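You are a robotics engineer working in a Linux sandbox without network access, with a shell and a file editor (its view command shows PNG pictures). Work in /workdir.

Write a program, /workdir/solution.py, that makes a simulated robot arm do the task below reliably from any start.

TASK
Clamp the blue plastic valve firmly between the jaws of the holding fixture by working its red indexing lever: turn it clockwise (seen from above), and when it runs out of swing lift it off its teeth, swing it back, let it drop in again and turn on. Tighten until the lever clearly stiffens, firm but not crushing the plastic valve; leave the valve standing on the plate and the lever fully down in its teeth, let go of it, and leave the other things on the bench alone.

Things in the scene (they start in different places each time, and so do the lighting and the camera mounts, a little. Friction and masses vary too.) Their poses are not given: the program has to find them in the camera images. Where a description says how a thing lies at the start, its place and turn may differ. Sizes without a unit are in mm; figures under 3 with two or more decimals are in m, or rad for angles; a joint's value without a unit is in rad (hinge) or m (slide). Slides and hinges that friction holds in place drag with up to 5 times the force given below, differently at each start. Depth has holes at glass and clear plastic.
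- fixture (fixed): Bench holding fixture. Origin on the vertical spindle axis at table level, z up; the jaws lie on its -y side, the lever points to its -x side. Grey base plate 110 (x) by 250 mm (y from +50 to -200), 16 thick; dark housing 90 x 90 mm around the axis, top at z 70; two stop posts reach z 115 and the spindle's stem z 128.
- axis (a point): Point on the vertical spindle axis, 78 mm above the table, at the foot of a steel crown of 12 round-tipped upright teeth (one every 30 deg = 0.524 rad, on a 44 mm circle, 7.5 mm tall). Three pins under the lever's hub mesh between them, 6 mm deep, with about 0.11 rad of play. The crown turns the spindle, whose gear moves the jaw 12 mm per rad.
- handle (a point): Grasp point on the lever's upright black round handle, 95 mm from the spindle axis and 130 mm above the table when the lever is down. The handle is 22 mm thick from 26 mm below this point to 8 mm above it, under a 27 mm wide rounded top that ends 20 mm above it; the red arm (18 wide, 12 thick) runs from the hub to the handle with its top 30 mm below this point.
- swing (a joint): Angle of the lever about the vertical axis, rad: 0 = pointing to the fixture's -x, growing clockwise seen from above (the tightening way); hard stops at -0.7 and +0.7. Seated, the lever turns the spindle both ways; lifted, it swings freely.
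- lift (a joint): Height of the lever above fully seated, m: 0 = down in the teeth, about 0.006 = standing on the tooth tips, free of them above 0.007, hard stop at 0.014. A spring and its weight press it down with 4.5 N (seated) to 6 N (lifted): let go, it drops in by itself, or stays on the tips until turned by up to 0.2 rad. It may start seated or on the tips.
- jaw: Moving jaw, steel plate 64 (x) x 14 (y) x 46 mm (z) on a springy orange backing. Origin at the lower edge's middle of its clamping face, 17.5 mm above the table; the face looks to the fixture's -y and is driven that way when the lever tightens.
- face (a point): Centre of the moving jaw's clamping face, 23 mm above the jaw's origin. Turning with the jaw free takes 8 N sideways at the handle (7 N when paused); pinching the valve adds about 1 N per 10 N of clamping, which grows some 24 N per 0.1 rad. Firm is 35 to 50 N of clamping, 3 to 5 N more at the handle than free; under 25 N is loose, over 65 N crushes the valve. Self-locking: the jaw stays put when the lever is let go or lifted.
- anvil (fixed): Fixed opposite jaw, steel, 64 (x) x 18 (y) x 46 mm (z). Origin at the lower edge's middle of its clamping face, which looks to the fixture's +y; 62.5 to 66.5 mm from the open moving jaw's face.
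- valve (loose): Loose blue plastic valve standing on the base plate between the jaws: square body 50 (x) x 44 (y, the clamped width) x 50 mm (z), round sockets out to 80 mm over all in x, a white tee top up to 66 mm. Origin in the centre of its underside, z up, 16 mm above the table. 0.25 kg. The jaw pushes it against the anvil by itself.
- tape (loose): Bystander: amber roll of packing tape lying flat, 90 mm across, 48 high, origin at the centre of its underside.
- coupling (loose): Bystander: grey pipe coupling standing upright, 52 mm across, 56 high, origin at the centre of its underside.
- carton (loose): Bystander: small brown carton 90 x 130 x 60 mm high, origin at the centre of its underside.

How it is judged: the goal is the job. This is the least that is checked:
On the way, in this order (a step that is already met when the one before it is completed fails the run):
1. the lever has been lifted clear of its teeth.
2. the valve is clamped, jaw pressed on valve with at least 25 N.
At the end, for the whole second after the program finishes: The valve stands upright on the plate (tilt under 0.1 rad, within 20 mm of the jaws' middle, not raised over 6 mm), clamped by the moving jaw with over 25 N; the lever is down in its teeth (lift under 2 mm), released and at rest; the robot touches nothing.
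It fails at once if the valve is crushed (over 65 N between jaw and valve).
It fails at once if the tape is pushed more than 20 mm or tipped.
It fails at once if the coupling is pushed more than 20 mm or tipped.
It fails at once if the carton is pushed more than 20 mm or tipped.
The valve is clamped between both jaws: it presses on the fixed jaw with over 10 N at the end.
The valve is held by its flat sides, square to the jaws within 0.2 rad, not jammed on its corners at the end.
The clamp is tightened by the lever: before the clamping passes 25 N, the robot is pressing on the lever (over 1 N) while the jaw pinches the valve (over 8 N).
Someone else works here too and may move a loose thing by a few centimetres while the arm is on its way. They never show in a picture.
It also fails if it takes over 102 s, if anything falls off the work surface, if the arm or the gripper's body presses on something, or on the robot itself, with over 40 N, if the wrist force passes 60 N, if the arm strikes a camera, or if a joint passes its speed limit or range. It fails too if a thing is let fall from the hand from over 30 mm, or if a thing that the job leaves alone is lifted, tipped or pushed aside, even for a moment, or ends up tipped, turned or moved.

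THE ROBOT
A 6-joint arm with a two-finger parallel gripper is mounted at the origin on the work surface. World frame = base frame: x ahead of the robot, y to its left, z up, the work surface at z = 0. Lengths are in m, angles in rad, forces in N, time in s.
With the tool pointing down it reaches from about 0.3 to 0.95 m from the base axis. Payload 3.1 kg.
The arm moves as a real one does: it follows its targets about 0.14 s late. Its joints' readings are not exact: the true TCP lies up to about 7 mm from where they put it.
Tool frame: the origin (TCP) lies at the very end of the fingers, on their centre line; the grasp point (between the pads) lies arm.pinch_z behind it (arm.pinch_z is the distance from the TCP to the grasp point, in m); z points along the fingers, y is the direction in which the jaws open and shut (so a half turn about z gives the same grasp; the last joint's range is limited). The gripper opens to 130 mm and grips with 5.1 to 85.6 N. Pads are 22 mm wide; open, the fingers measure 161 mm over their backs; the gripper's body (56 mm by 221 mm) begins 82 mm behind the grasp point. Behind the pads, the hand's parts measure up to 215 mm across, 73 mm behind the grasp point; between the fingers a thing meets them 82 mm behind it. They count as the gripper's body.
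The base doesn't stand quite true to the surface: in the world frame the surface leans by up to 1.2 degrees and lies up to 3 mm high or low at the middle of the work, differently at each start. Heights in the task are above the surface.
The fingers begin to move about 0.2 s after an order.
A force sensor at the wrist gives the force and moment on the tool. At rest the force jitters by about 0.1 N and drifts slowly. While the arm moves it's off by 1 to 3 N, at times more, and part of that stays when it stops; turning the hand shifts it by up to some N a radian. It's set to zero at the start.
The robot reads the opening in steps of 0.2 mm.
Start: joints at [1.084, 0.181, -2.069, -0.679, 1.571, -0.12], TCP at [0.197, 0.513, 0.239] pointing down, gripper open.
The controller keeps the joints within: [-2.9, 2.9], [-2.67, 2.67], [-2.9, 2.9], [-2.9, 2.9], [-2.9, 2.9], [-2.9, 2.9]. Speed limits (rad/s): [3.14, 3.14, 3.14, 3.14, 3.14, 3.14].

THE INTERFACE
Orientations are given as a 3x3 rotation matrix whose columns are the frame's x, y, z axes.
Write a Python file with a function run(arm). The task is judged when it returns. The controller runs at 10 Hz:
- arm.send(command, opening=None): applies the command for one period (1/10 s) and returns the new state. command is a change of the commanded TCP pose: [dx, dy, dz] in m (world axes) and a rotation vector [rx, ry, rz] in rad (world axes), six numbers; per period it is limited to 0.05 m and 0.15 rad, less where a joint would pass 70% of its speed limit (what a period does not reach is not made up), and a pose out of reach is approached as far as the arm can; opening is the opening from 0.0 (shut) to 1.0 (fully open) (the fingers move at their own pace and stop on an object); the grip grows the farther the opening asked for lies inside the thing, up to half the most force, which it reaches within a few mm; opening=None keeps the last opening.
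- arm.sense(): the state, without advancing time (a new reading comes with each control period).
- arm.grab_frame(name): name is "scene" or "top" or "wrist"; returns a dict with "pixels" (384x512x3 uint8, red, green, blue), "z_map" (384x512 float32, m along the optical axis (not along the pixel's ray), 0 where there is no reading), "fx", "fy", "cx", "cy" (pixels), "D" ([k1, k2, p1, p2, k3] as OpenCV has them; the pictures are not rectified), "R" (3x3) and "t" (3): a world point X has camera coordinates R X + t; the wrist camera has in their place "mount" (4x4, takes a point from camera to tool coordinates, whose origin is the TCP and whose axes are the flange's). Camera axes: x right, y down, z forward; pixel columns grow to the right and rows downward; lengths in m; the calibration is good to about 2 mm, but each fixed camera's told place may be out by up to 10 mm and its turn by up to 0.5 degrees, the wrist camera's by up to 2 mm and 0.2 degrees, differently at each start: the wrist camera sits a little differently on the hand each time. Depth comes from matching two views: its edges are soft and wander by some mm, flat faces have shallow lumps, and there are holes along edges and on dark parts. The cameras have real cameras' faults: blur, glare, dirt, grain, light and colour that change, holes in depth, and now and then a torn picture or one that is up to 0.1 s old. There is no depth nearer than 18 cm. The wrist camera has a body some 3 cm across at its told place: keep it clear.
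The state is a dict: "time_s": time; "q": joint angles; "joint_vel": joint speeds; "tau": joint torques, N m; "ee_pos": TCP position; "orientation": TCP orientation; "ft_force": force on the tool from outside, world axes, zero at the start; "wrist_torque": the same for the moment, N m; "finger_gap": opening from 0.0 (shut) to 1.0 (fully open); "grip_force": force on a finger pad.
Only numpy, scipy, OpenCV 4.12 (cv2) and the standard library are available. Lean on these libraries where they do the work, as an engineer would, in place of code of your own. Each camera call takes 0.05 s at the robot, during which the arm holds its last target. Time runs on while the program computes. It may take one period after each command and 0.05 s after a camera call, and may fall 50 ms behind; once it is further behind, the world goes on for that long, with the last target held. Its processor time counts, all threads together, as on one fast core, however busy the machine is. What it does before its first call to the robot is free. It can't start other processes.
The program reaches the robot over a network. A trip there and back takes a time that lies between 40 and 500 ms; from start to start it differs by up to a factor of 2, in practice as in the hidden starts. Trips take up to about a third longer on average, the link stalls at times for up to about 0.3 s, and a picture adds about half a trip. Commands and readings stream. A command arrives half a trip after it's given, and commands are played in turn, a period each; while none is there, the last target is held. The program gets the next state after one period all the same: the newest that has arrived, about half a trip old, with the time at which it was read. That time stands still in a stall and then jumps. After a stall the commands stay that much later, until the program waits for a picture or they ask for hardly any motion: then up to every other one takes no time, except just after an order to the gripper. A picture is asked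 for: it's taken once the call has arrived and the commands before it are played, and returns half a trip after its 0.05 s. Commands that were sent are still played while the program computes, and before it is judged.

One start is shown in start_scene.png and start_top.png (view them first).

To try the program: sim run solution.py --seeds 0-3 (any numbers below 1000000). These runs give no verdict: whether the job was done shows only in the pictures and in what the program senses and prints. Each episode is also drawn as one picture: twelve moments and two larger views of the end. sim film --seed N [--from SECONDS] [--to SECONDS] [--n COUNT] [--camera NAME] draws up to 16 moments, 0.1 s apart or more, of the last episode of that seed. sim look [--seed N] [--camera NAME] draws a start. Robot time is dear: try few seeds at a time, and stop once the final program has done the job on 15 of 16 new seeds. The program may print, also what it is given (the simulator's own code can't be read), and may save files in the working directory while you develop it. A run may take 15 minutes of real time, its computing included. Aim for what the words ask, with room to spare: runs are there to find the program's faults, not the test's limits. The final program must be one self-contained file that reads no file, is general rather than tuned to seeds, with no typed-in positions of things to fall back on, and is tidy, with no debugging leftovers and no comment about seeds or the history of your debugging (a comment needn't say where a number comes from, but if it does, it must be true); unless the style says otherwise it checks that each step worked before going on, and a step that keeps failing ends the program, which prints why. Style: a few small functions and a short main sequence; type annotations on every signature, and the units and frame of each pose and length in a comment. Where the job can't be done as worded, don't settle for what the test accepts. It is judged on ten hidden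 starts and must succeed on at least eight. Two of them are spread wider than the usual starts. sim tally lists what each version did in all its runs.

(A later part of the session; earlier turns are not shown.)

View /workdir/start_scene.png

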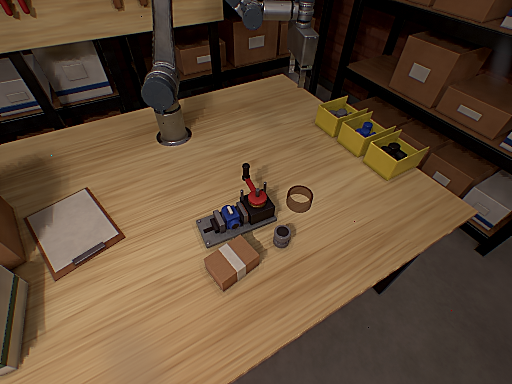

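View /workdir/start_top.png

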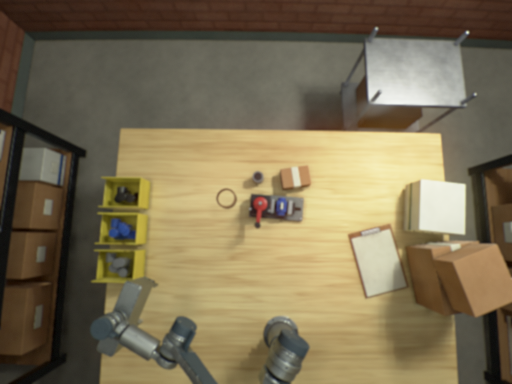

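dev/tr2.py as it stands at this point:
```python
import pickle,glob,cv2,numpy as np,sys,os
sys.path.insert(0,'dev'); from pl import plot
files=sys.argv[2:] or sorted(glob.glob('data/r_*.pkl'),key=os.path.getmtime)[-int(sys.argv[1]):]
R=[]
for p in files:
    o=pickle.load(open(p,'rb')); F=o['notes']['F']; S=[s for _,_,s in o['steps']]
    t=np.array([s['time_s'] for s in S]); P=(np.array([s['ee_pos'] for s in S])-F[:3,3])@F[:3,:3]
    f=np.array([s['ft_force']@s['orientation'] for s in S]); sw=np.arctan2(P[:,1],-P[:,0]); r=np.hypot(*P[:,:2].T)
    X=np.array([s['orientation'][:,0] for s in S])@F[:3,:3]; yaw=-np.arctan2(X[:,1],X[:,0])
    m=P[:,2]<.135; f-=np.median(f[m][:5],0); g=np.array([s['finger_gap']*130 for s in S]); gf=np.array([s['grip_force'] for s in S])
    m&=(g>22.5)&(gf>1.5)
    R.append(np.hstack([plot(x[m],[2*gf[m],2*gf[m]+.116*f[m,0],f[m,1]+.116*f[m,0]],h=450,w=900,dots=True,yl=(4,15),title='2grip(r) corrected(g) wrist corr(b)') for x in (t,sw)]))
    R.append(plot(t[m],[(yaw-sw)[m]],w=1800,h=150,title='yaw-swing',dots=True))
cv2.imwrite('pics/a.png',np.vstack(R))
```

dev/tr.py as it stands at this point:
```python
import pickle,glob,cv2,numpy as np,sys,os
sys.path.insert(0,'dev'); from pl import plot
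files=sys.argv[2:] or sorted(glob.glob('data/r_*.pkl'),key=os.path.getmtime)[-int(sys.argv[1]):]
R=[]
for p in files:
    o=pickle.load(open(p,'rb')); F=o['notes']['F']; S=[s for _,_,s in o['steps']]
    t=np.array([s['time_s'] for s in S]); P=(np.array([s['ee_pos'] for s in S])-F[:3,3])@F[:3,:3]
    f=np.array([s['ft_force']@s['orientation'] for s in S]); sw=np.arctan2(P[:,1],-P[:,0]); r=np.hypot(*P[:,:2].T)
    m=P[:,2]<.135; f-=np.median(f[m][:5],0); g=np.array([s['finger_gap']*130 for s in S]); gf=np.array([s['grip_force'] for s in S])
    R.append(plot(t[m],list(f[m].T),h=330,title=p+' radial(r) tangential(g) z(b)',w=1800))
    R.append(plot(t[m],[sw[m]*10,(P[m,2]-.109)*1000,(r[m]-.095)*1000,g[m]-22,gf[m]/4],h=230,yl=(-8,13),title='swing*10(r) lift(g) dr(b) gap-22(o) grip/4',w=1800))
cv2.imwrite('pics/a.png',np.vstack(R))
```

```bash
cd /workdir; cat > solution.py <<'E'
"""Clamp the valve in the holding fixture by working the fixture's indexing lever.

The lever is pushed with the fingers a little apart, so that one pad carries the whole push
and its force reading shows the lever stiffening.  The handle is gripped only to lift it.

Units: m, rad, N, s.  A pose is a 4x4 matrix; a "world pose" takes points to the world frame.
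  world    the robot's base frame
  fixture  origin on the spindle axis at table level, z up, the jaws on its -y side
  tool     origin at the TCP, z along the fingers, y along the opening
"""
from __future__ import annotations

from dataclasses import dataclass
from typing import Any

import cv2
import numpy as np
from scipy.optimize import least_squares
from scipy.spatial.transform import Rotation

Array = np.ndarray

PERIOD = 0.1            # s, control period
DEADLINE = 92.0         # s, leaves time to let go
FORCE_LIMIT = 45.0      # N at the wrist

# Distances between the pads, m.
FULL_GAP, CLEAR_GAP, LOOSE_GAP, GRIP_GAP = 0.130, 0.060, 0.024, 0.020

# The fixture; heights are above the table.
LEVER_RADIUS = 0.095    # m, spindle axis to handle
HANDLE_RADIUS = 0.011   # m
ARM_TOP = 0.100         # m, top of the seated lever's red arm and hub
HUB_RADIUS = 0.030      # m
HUB_RIM_DROP = 0.008    # m, from the hub's top down to its rim
VALVE_TOP = 0.066       # m, top of the valve's square body
PITCH = np.pi / 6       # rad, tooth to tooth
PLAY = 0.11             # rad, of the pins between the teeth

# Working the lever.
TIP_HEIGHT = 0.109      # m above the table, TCP with the pads on the seated handle
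LIFT = 0.0105           # m, midway between free of the teeth and the upper stop
HOVER = 0.065           # m of lift that takes the fingertips over the handle's top
STROKE_END = 0.56       # rad of swing at which a steady stroke is ended
SWING_MAX = 0.63        # rad of swing, short of the hard stop
TURN_SPEED = 0.12       # rad/s, slow enough to stop well short of crushing
MAX_INDEXES = 4
ENGAGED = 4.0           # N at the handle: the pins bear on the teeth
ONSET = 1.0             # N over the free-turning push: the jaw pinches the valve
FIRM = 4.6              # N over the free-turning push: about 40 N of clamping
FIRM_TOLERANCE = 0.25   # N
STIFFENING = 30.0       # N at the handle per rad when pinching, rounded up


class Failure(Exception):
    """A step did not work; the message says why."""


# ---------------------------------------------------------------- geometry

def make_pose(rotation: Array, position: Any) -> Array:
    """Pose from a 3x3 rotation and a position (m)."""
    pose = np.eye(4)
    pose[:3, :3], pose[:3, 3] = rotation, position
    return pose


def yawed(yaw: float, position: Any) -> Array:
    """Pose at `position` (m), turned by `yaw` (rad) about z."""
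    return make_pose(Rotation.from_euler("z", yaw).as_matrix(), position)


def pointing_down(yaw: float, position: Any) -> Array:
    """Tool pose at `position` (m), fingers down, its x axis turned by `yaw` (rad) about z."""
    return yawed(yaw, position) @ np.diag([1.0, -1.0, -1.0, 1.0])


def into(frame: Array, points: Array) -> Array:
    """World `points` (..., 3; m) expressed in the frame whose world pose is `frame`."""
    return (points - frame[:3, 3]) @ frame[:3, :3]


def eased(duration: float) -> Array:
    """Shares from 0 to 1, one per period, of a smooth move that takes `duration` (s)."""
    count = max(3, int(np.ceil(duration / PERIOD)))
    return (1 - np.cos(np.pi * np.arange(1, count + 1) / count)) / 2


# ---------------------------------------------------------------- robot

class Robot:
    """The arm, driven by world poses of the tool and watched for force and time."""

    def __init__(self, arm: Any) -> None:
        self.arm = arm
        self.state = arm.sense()
        self.target = self.pose()   # world pose last commanded
        self.fresh = True           # False while the link stalls
        self.guarded = True

    def pose(self) -> Array:
        """Measured world pose of the tool."""
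        return make_pose(self.state["orientation"], self.state["ee_pos"])

    def force(self) -> Array:
        """Force on the tool, N, tool axes, with the sensor's offset."""
        return self.state["ft_force"] @ self.state["orientation"]

    def step(self, target: Array, gap: float | None = None) -> None:
        """Command a world pose of the tool, and a pad distance (m), for one period."""
        turn = Rotation.from_matrix(target[:3, :3] @ self.target[:3, :3].T).as_rotvec()
        command = np.r_[target[:3, 3] - self.target[:3, 3], turn]
        before = self.state["time_s"]
        self.state = self.arm.send(command, None if gap is None else gap / FULL_GAP)
        self.target, self.fresh = target, self.state["time_s"] > before
        if self.guarded and np.linalg.norm(self.force()) > FORCE_LIMIT:
            raise Failure("the force at the wrist is too high")
        if self.guarded and self.state["time_s"] > DEADLINE:
            raise Failure("out of time")

    def settle(self, gap: float | None = None) -> None:
        """Order a pad distance (m), if given, and wait until arm and fingers read at rest."""
        start = self.state["time_s"]
        self.step(self.target, gap)
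        for _ in range(25):
            pose, opening = self.pose(), self.state["finger_gap"]
            self.step(self.target)
            still = (np.abs(self.pose() - pose)[:3, 3].max() < 0.0002
                     and abs(self.state["finger_gap"] - opening) < 0.003)
            if still and self.fresh and self.state["time_s"] - start > (0.6 if gap is None else 0.8):
                return

    def move(self, goal: Array, speed: float, gap: float | None = None,
             max_push: float = np.inf) -> None:
        """Go straight to a world pose at a mean `speed` (m/s); fail on meeting `max_push` (N)."""
        start, force = self.target, self.force()
        shift = goal[:3, 3] - start[:3, 3]
        turn = Rotation.from_matrix(goal[:3, :3] @ start[:3, :3].T).as_rotvec()
        for share in eased(max(np.linalg.norm(shift) / speed, np.linalg.norm(turn) / 0.6)):
            rotation = Rotation.from_rotvec(share * turn).as_matrix() @ start[:3, :3]
            self.step(make_pose(rotation, start[:3, 3] + share * shift), gap)
            gap = None
            if np.linalg.norm(self.force() - force) > max_push:
                raise Failure("the fingers ran into something")


# ---------------------------------------------------------------- vision

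@dataclass
class View:
    """One picture, with each pixel's geometry in the world frame."""
    red: Array      # mask
    blue: Array     # mask
    eye: Array      # m, the camera's centre
    rays: Array     # direction through each pixel
    points: Array   # m, NaN where there is no depth

    def on_level(self, frame: Array, pixels: Any, height: float) -> Array:
        """Where the rays of `pixels` meet z = `height` (m) of `frame`: xy in that frame, m."""
        eye, rays = into(frame, self.eye), self.rays[pixels] @ frame[:3, :3]
        return eye[:2] + rays[:, :2] * (height - eye[2]) / rays[:, 2:]


@dataclass
class Survey:
    """What the wrist camera tells about the fixture."""
    fixture: Array      # world pose
    swing: float        # rad
    lift: float         # m
    valve: Array        # m, xy of its centre in the fixture frame
    valve_turn: float   # rad, from square to the jaws


def look(robot: Robot, camera: str) -> View:
    """Take a picture; for the wrist camera the arm must be at rest."""
    shot = robot.arm.grab_frame(camera)
    robot.state = robot.arm.sense()
    if "mount" in shot:
        pose = robot.pose() @ shot["mount"]
    else:
        pose = np.linalg.inv(make_pose(shot["R"], shot["t"]))
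    depth = np.where(shot["z_map"] > 0, shot["z_map"], np.nan)
    matrix = np.array([[shot["fx"], 0, shot["cx"]], [0, shot["fy"], shot["cy"]], [0, 0, 1]])
    pixels = np.dstack(np.indices(depth.shape, dtype=np.float32)[::-1]).reshape(-1, 1, 2)
    flat = cv2.undistortPoints(pixels, matrix, np.asarray(shot["D"])).reshape(*depth.shape, 2)
    rays = np.dstack([flat, np.ones(depth.shape)]) @ pose[:3, :3].T
    r, g, b = cv2.split(cv2.GaussianBlur(shot["pixels"].astype(np.float32), (3, 3), 0))
    return View(red=(r > 1.6 * g + 5) & (r > 1.35 * b + 5) & (r - g > 2.5 * (g - b)),
                blue=(b > 1.4 * r + 5) & (b > 1.15 * g),
                eye=pose[:3, 3], rays=rays, points=pose[:3, 3] + rays * depth[..., None])


def largest_blob(mask: Array, least: int, name: str) -> Array:
    """The largest connected part of `mask`, which must have `least` pixels."""
    closed = cv2.morphologyEx(mask.astype(np.uint8), cv2.MORPH_CLOSE, np.ones((3, 3), np.uint8))
    count, labels, stats, _ = cv2.connectedComponentsWithStats(closed)
    areas = stats[1:, cv2.CC_STAT_AREA]
    if count < 2 or areas.max() < least:
        raise Failure(f"cannot see the {name}")
    return labels == 1 + areas.argmax()


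def rough_fixture(view: View) -> Array:
    """World pose of the fixture to a few cm, from a fixed camera's view of lever and valve."""
    xy, z = view.points[..., :2], view.points[..., 2]
    in_reach = (np.linalg.norm(xy, axis=-1) < 1.05) & (z > 0.05) & (z < 0.16)
    lever = largest_blob(view.red & in_reach, 40, "red lever")
    inset = cv2.distanceTransform(lever.astype(np.uint8), cv2.DIST_L2, 3)
    hub = np.nanmedian(xy[inset > 0.6 * inset.max()], axis=0)
    near = (np.linalg.norm(xy - hub, axis=-1) < 0.16) & (z < 0.12)
    dx, dy = np.nanmedian(xy[largest_blob(view.blue & near, 15, "blue valve")], axis=0) - hub
    return yawed(np.arctan2(dx, -dy), [*hub, 0.0])


def table_frame(view: View, near: Array) -> Array:
    """The world pose `near`, dropped onto the table top and leaning with it."""
    points = into(near, view.points[::3, ::3].reshape(-1, 3))
    points = points[np.abs(points[:, 2]) < 0.03]
    if len(points) < 2000:
        raise Failure("cannot see the table")
    terms = np.c_[points[:, :2], np.ones(len(points))]
    plane = np.array([0.0, 0.0, np.percentile(points[:, 2], 35)])
    for band in (0.008, 0.005, 0.003, 0.002, 0.002):    # m
        on = np.abs(points[:, 2] - terms @ plane) < band
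        plane = np.linalg.lstsq(terms[on], points[on, 2], rcond=None)[0]
    lean = Rotation.from_rotvec([plane[1], -plane[0], 0.0]).as_matrix()
    return near @ make_pose(lean, [0.0, 0.0, plane[2]])


def find_lever(view: View, table: Array) -> tuple[Array, Array, float]:
    """Spindle axis (xy, m), direction of the lever (xy) and its lift (m), in the frame `table`."""
    points = into(table, view.points)
    z = points[..., 2]
    high = cv2.dilate((z > 0.085).astype(np.uint8), np.ones((11, 11), np.uint8)) > 0
    lever = largest_blob(view.red & high, 3000, "red lever")
    contours, _ = cv2.findContours(lever.astype(np.uint8), cv2.RETR_EXTERNAL, cv2.CHAIN_APPROX_NONE)
    outline = max(contours, key=len)
    filled = cv2.fillPoly(np.zeros(z.shape, np.uint8), [outline], 1)
    inset = cv2.distanceTransform(filled, cv2.DIST_L2, 5)
    guess = view.on_level(table, inset == inset.max(), ARM_TOP).mean(axis=0)
    flat_top = lever & (np.abs(np.linalg.norm(points[..., :2] - guess, axis=-1) - 0.015) < 0.004)
    if flat_top.sum() < 100:
        raise Failure("no depth on the lever's hub")
    top = float(np.median(z[flat_top]))
    rim = view.on_level(table, (outline[:, 0, 1], outline[:, 0, 0]), top - HUB_RIM_DROP)
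    rim = rim[np.linalg.norm(rim - guess, axis=1) < HUB_RADIUS + 0.006]
    circle = least_squares(lambda c: np.linalg.norm(rim - c[:2], axis=1) - c[2],
                           [*guess, HUB_RADIUS], loss="cauchy", f_scale=0.0005)
    arm = view.on_level(table, lever, top) - circle.x[:2]
    arm = arm[np.abs(np.linalg.norm(arm, axis=1) - 0.055) < 0.015]
    round_share = np.mean(np.abs(circle.fun) < 0.001)
    if abs(circle.x[2] - HUB_RADIUS) > 0.003 or round_share < 0.5 or len(arm) < 200:
        raise Failure("the lever's outline does not fit")
    return circle.x[:2], arm.mean(axis=0), top - ARM_TOP


def plate_yaw(view: View, centred: Array) -> float:
    """Turn (rad) of the base plate in the frame `centred`, whose origin is on the spindle axis."""
    points = into(centred, view.points[::2, ::2].reshape(-1, 3))
    radius = np.linalg.norm(points[:, :2], axis=1)
    x, y, z = points[(radius > 0.08) & (radius < 0.195) & (points[:, 2] < 0.025)].T
    vote = np.clip(z / 0.008 - 1, -1, 1)    # +1 at the plate's height, -1 on the table
    yaws = np.arange(-0.6, 0.6, 0.004)
    scores = [vote[(np.abs(x * c + y * s) < 0.055) & (y * c - x * s < 0)].sum()
              for c, s in zip(np.cos(yaws), np.sin(yaws))]
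    if max(scores) < 500:
        raise Failure("cannot see the base plate")
    return float(yaws[np.argmax(scores)])


def find_valve(view: View, fixture: Array) -> tuple[Array, float]:
    """Centre (xy, m) and turn (rad) of the upright valve's square top, in the fixture frame."""
    level = np.abs(into(fixture, view.points)[..., 2] - VALVE_TOP) < 0.004
    top = largest_blob(view.blue & level, 500, "valve standing on the plate")
    corners = view.on_level(fixture, top, VALVE_TOP).astype(np.float32)
    centre, _, degrees = cv2.minAreaRect(corners)
    return np.array(centre), float(np.radians((degrees + 45) % 90 - 45))


def measure(view: View, guess: Array) -> Survey:
    """Fixture, lever and valve in one wrist view, given a rough world pose of the fixture."""
    table = table_frame(view, guess)
    axis, arm, lift = find_lever(view, table)
    centred = table @ yawed(0.0, [*axis, 0.0])
    yaw = plate_yaw(view, centred)
    fixture = centred @ yawed(yaw, [0.0, 0.0, 0.0])
    swing = float(np.arctan2(arm[1], -arm[0]) + yaw)
    return Survey(fixture, swing, lift, *find_valve(view, fixture))


def locate(robot: Robot) -> Array:
    """Rough world pose of the fixture, from whichever fixed camera sees it."""
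    for camera in ("top", "scene") * 3:
        try:
            return rough_fixture(look(robot, camera))
        except Failure as failure:
            reason = failure
    raise reason


def survey(robot: Robot, guess: Array) -> Survey:
    """Hover over the fixture, roughly at the world pose `guess`, until two wrist views agree."""
    reason, last = Failure("the wrist camera's views do not agree"), None
    for x, y in ((-0.04, -0.05), (-0.02, -0.03), (-0.06, -0.07)):   # m, TCP in the fixture frame
        robot.move(guess @ pointing_down(0.0, [x, y, 0.25]), 0.2, FULL_GAP)
        robot.settle()
        robot.target = robot.pose()     # take out the offset between command and reading
        for _ in range(3):
            try:
                seen = measure(look(robot, "wrist"), guess)
            except Failure as failure:
                reason = failure
                continue
            if (last and np.linalg.norm((seen.fixture - last.fixture)[:3, 3]) < 0.0015
                    and abs(seen.swing - last.swing) < 0.03 and abs(seen.lift - last.lift) < 0.001):
                return seen
            last = seen
    raise reason


# ---------------------------------------------------------------- the lever

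class Lever:
    """The hand on the lever's handle, and what it has felt there."""

    def __init__(self, robot: Robot, seen: Survey) -> None:
        self.robot = robot
        self.fixture = seen.fixture         # world pose
        self.command = seen.swing           # rad, swing commanded; leads the lever under load
        self.engaged: float | None = None   # rad, swing at which this stroke met the teeth
        self.free: list[tuple[float, float]] = []   # (swing, rad; push, N) with the jaw free
        self.rise = 0.0                     # N, of the push over the free-turning push

    def hand_pose(self, lift: float = 0.0) -> Array:
        """World pose of the tool at the commanded swing, raised by `lift` (m); x faces the axis."""
        x, y = LEVER_RADIUS * np.array([-np.cos(self.command), np.sin(self.command)])
        return self.fixture @ pointing_down(-self.command, [x, y, TIP_HEIGHT + lift])

    def swing(self) -> float:
        """Measured swing of the hand about the spindle axis, rad."""
        x, y, _ = into(self.fixture, self.robot.state["ee_pos"])
        return float(np.arctan2(y, -x))

    def pad_force(self) -> float:
        """Force on the one pad that pushes, N; the gripper reports half of it."""
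        return 2 * self.robot.state["grip_force"]

    def feel(self) -> None:
        """Update the free-turning push and the rise over it from the latest reading."""
        swing = self.swing()
        if self.pad_force() < ENGAGED:
            self.engaged = None
            return
        if self.engaged is None:
            self.engaged = swing
        turning = swing > self.engaged + 0.025
        # Friction along the pad acts on the handle's side, so it too has a moment about the axis.
        push = self.pad_force() + self.robot.force()[0] * HANDLE_RADIUS / LEVER_RADIUS
        if len(self.free) >= 5:
            nearest = sorted(self.free, key=lambda sample: abs(sample[0] - swing))[:15]
            rise = push - float(np.median([sample[1] for sample in nearest]))
            self.rise = rise if turning else max(rise, self.rise)
        if turning and self.rise < ONSET and (not self.free or abs(swing - self.free[-1][0]) > 0.005):
            self.free.append((swing, push))

    def sweep(self, swing: float, speed: float, lift: float = 0.0) -> None:
        """Carry the hand round to `swing` (rad) at a mean `speed` (rad/s), raised by `lift` (m)."""
        start = self.command
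        for share in eased(abs(swing - start) / speed):
            self.command = start + share * (swing - start)
            self.robot.step(self.hand_pose(lift))
        self.robot.settle()

    def grip(self) -> None:
        """Close the fingers and check that they hold the handle."""
        self.robot.settle(GRIP_GAP)
        gap = self.robot.state["finger_gap"] * FULL_GAP
        if self.robot.state["grip_force"] < 10.0 or gap > 0.029:
            raise Failure("the fingers do not hold the handle")

    def loosen(self) -> None:
        """Ease the grip and lower the hand, so that the lever can drop into its teeth."""
        self.robot.settle(LOOSE_GAP)
        self.robot.move(self.hand_pose(), 0.015)
        self.robot.settle()
        self.engaged = None

    def take(self, lift: float) -> None:
        """Put the fingers loosely round the handle, which stands `lift` (m) above seated."""
        self.robot.move(self.hand_pose(HOVER), 0.1, CLEAR_GAP)
        self.robot.settle()
        self.robot.move(self.hand_pose(lift), 0.04, max_push=12.0)
        self.grip()
        self.loosen()

    def stroke(self) -> None:
        """Turn steadily clockwise until the lever begins to stiffen or runs out of swing."""
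        while self.rise < ONSET and self.swing() < STROKE_END:
            if self.robot.fresh:
                self.command += TURN_SPEED * PERIOD
            self.robot.step(self.hand_pose())
            self.feel()
        self.robot.settle()
        self.feel()

    def nudge(self, angle: float) -> None:
        """Turn on by `angle` (rad), a little more while slack remains, and feel the result."""
        slack = 0.03 if self.pad_force() < ENGAGED else 0.0
        self.sweep(self.command + angle + slack, TURN_SPEED)
        self.feel()

    def unload(self) -> None:
        """Back off until the pins stand in the middle of their play."""
        clearance = (LOOSE_GAP / 2 - HANDLE_RADIUS) / LEVER_RADIUS
        self.sweep(self.swing() - clearance - PLAY / 2, 0.2)

    def index(self) -> None:
        """Lift the lever off its teeth, swing it back by two of them and let it drop in."""
        self.unload()
        for _ in range(2):
            unloaded = self.robot.force()[2]
            self.grip()
            self.robot.move(self.hand_pose(LIFT), 0.015)
            self.robot.settle()
            raised = into(self.fixture, self.robot.state["ee_pos"])[2] - TIP_HEIGHT
            if raised > 0.008 and self.robot.force()[2] - unloaded > 3.0:
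                self.sweep(self.command - 2 * PITCH, 0.4, LIFT)
                self.loosen()
                return
            self.loosen()
        raise Failure("the lever does not lift off its teeth")


def tighten(lever: Lever) -> None:
    """Work the lever until it has stiffened to a firm clamp."""
    indexes = 0
    while lever.rise < FIRM - FIRM_TOLERANCE:
        remaining = (FIRM - lever.rise) / STIFFENING    # rad
        if lever.rise < ONSET and lever.swing() < STROKE_END:
            lever.stroke()
        elif lever.rise >= ONSET and lever.swing() + remaining < SWING_MAX:
            lever.nudge(remaining)
        elif indexes < MAX_INDEXES:
            lever.index()
            indexes += 1
        else:
            raise Failure("the lever does not stiffen")


def let_go(robot: Robot) -> None:
    """Open the fingers and draw them straight up, clear of the handle."""
    robot.guarded = False
    robot.settle(CLEAR_GAP)
    robot.move(yawed(0.0, [0.0, 0.0, HOVER]) @ robot.target, 0.08)


def check_valve(seen: Survey, max_turn: float) -> None:
    """Fail unless the valve stands at the jaws' middle, within `max_turn` (rad) of square."""
    if abs(seen.valve[0]) > 0.02 or abs(seen.valve_turn) > max_turn:
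        raise Failure(f"the valve stands {seen.valve[0] * 1000:.0f} mm off the jaws' middle, "
                      f"turned by {seen.valve_turn:.2f} rad")


def run(arm: Any) -> None:
    """Find the fixture, clamp the valve, let go and check the result."""
    robot = Robot(arm)
    try:
        seen = survey(robot, locate(robot))
        lever = Lever(robot, seen)
        try:
            lever.take(seen.lift)
            tighten(lever)
            lever.unload()
        finally:
            let_go(robot)
        seen = survey(robot, seen.fixture)
        check_valve(seen, 0.2)
        if seen.lift > 0.002:
            raise Failure("the lever is not down in its teeth")
        print(f"Valve clamped: the lever stiffened by {lever.rise:.1f} N.")
    except Failure as failure:
        print(f"Stopped: {failure}.")
E
cat > dev/hook.py <<'E'

NOTES={'feel':[]}
def _wrap():
    global survey, measure
    s0=survey; m0=measure
    def measure(v,g):
        try: return m0(v,g)
        except Failure as e: print('  measure failed',e); raise
    def survey(r,g):
        S=s0(r,g); NOTES.setdefault('F',S.fixture)
        print('t%.1f'%r.state['time_s'],'axis',S.fixture[:3,3].round(4),'yaw %.3f swing %.3f lift %.1f valve'%(np.arctan2(S.fixture[1,0],S.fixture[0,0]),S.swing,S.lift*1e3),(S.valve*1e3).round(1),'%.3f'%S.valve_turn); return S
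    def w(n):
        f=getattr(Lever,n)
        def g(self,*a):
            f(self,*a); print(' t%.1f %s sw %.3f cmd %.3f pad %.2f rise %.2f'%(self.robot.state['time_s'],n,self.swing(),self.command,self.pad_force(),self.rise))
        setattr(Lever,n,g)
    for n in('stroke','nudge','index'): w(n)
_wrap()
E
cat > dev/go.sh <<'E'
cat solution.py dev/hook.py dev/rec.py > dev/x.py; sim run dev/x.py --seeds $1
E
sh dev/go.sh 0-3; python3 dev/tr2.py 4; cp pics/a.png pics/b.png; python3 dev/tr.py 4
```

View /workdir/pics/a.png

View /workdir/pics/b.png

```text
seed 0: ran (65.43 s, 0.27 s of it while the program computed)
  peaks (forces smoothed over 0.04 s; joint_speed as a share of its limit): {'wrist_N': 18.36, 'joint_speed': 0.23}
  printed:
      measure failed the lever's outline does not fit
      measure failed the lever's outline does not fit
      measure failed the lever's outline does not fit
      measure failed the lever's outline does not fit
      measure failed the lever's outline does not fit
      measure failed the lever's outline does not fit
    t8.6 axis [0.6397 0.032  0.0064] yaw -0.294 swing -0.041 lift -0.3 valve [  0.2 -90.3] -0.053
     t21.2 stroke sw 0.610 cmd 0.643 pad 9.16 rise -0.05
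     t30.4 index sw -0.516 cmd -0.502 pad 0.00 rise -0.05
     t41.0 stroke sw 0.598 cmd 0.650 pad 9.42 rise 0.15
     t50.3 index sw -0.529 cmd -0.515 pad 0.00 rise 0.15
     t52.6 stroke sw -0.380 cmd -0.323 pad 10.35 rise 2.08
     t54.0 nudge sw -0.304 cmd -0.239 pad 11.35 rise 3.86
     t54.9 nudge sw -0.282 cmd -0.214 pad 11.79 rise 4.39
      measure failed the lever's outline does not fit
      measure failed the lever's outline does not fit
      measure failed the lever's outline does not fit
      measure failed the lever's outline does not fit
      measure failed the lever's outline does not fit
      measure failed the lever's outline does not fit
    t64.0 axis [0.6395 0.0322 0.0063] yaw -0.294 swing -0.365 lift -0.4 valve [   0.4 -103.6] 0.008
    Valve clamped: the lever stiffened by 4.4 N.
    /workdir/data/r_14285158672.pkl
seed 1: ran (59.82 s, 0.26 s of it while the program computed)
  peaks (forces smoothed over 0.04 s; joint_speed as a share of its limit): {'wrist_N': 14.34, 'joint_speed': 0.34}
  printed:
    t3.8 axis [0.5037 0.2547 0.0085] yaw 0.267 swing 0.218 lift 5.3 valve [  0.5 -95.7] 0.021
     t13.7 stroke sw 0.585 cmd 0.614 pad 7.50 rise 0.00
     t22.8 index sw -0.539 cmd -0.528 pad 0.50 rise 0.00
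     t33.4 stroke sw 0.605 cmd 0.660 pad 7.97 rise -0.37
     t42.5 index sw -0.520 cmd -0.508 pad 0.50 rise -0.37
     t50.3 stroke sw 0.298 cmd 0.356 pad 10.57 rise 1.76
     t51.7 nudge sw 0.386 cmd 0.451 pad 12.27 rise 3.78
     t52.7 nudge sw 0.411 cmd 0.478 pad 12.79 rise 4.37
    t58.4 axis [0.5041 0.2548 0.0085] yaw 0.263 swing 0.353 lift -0.7 valve [   0.5 -104. ] -0.007
    Valve clamped: the lever stiffened by 4.4 N.
    /workdir/data/r_14284329195.pkl
seed 2: ran (58.95 s, 0.33 s of it while the program computed)
  peaks (forces smoothed over 0.04 s; joint_speed as a share of its limit): {'wrist_N': 18.0, 'joint_speed': 0.23}
  printed:
    t5.0 axis [0.6602 0.0439 0.0048] yaw -0.248 swing -0.240 lift 5.6 valve [ -1.5 -90.8] -0.024
     t18.8 stroke sw 0.600 cmd 0.624 pad 9.08 rise -0.10
     t27.9 index sw -0.514 cmd -0.513 pad 0.00 rise -0.10
     t38.4 stroke sw 0.610 cmd 0.651 pad 9.21 rise 0.03
     t47.6 index sw -0.503 cmd -0.502 pad 0.00 rise 0.03
     t50.1 stroke sw -0.322 cmd -0.274 pad 10.17 rise 1.85
     t51.5 nudge sw -0.239 cmd -0.183 pad 11.10 rise 3.76
     t52.5 nudge sw -0.215 cmd -0.155 pad 11.75 rise 4.47
    t57.5 axis [0.6604 0.044  0.0048] yaw -0.256 swing -0.285 lift -0.3 valve [ 1.00e-01 -1.03e+02] 0.007
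    Valve clamped: the lever stiffened by 4.5 N.
    /workdir/data/r_14272720557.pkl
seed 3: ran (59.83 s, 0.46 s of it while the program computed)
  peaks (forces smoothed over 0.04 s; joint_speed as a share of its limit): {'wrist_N': 16.9, 'joint_speed': 0.25}
  printed:
    t6.0 axis [6.141e-01 4.220e-02 5.000e-04] yaw 0.043 swing -0.003 lift 0.7 valve [  2.3 -96. ] -0.005
     t18.5 stroke sw 0.611 cmd 0.645 pad 8.74 rise 0.03
     t27.6 index sw -0.509 cmd -0.502 pad 0.34 rise 0.03
     t37.8 stroke sw 0.593 cmd 0.638 pad 8.57 rise -0.00
     t47.1 index sw -0.524 cmd -0.519 pad 0.02 rise -0.00
     t50.5 stroke sw -0.222 cmd -0.183 pad 10.00 rise 2.09
     t51.9 nudge sw -0.149 cmd -0.100 pad 11.81 rise 4.03
     t52.8 nudge sw -0.133 cmd -0.081 pad 12.28 rise 4.49
    t58.4 axis [6.145e-01 4.240e-02 6.000e-04] yaw 0.043 swing -0.195 lift 0.6 valve [   2.7 -105.1] -0.006
    Valve clamped: the lever stiffened by 4.5 N.
    /workdir/data/r_14261229196.pkl
seed 0 drawn, picture: /workdir/pics/film_13_0.png
seed 1 drawn, picture: /workdir/pics/film_13_1.png
seed 2 drawn, picture: /workdir/pics/film_13_2.png
seed 3 drawn, picture: /workdir/pics/film_13_3.png
4 run
```

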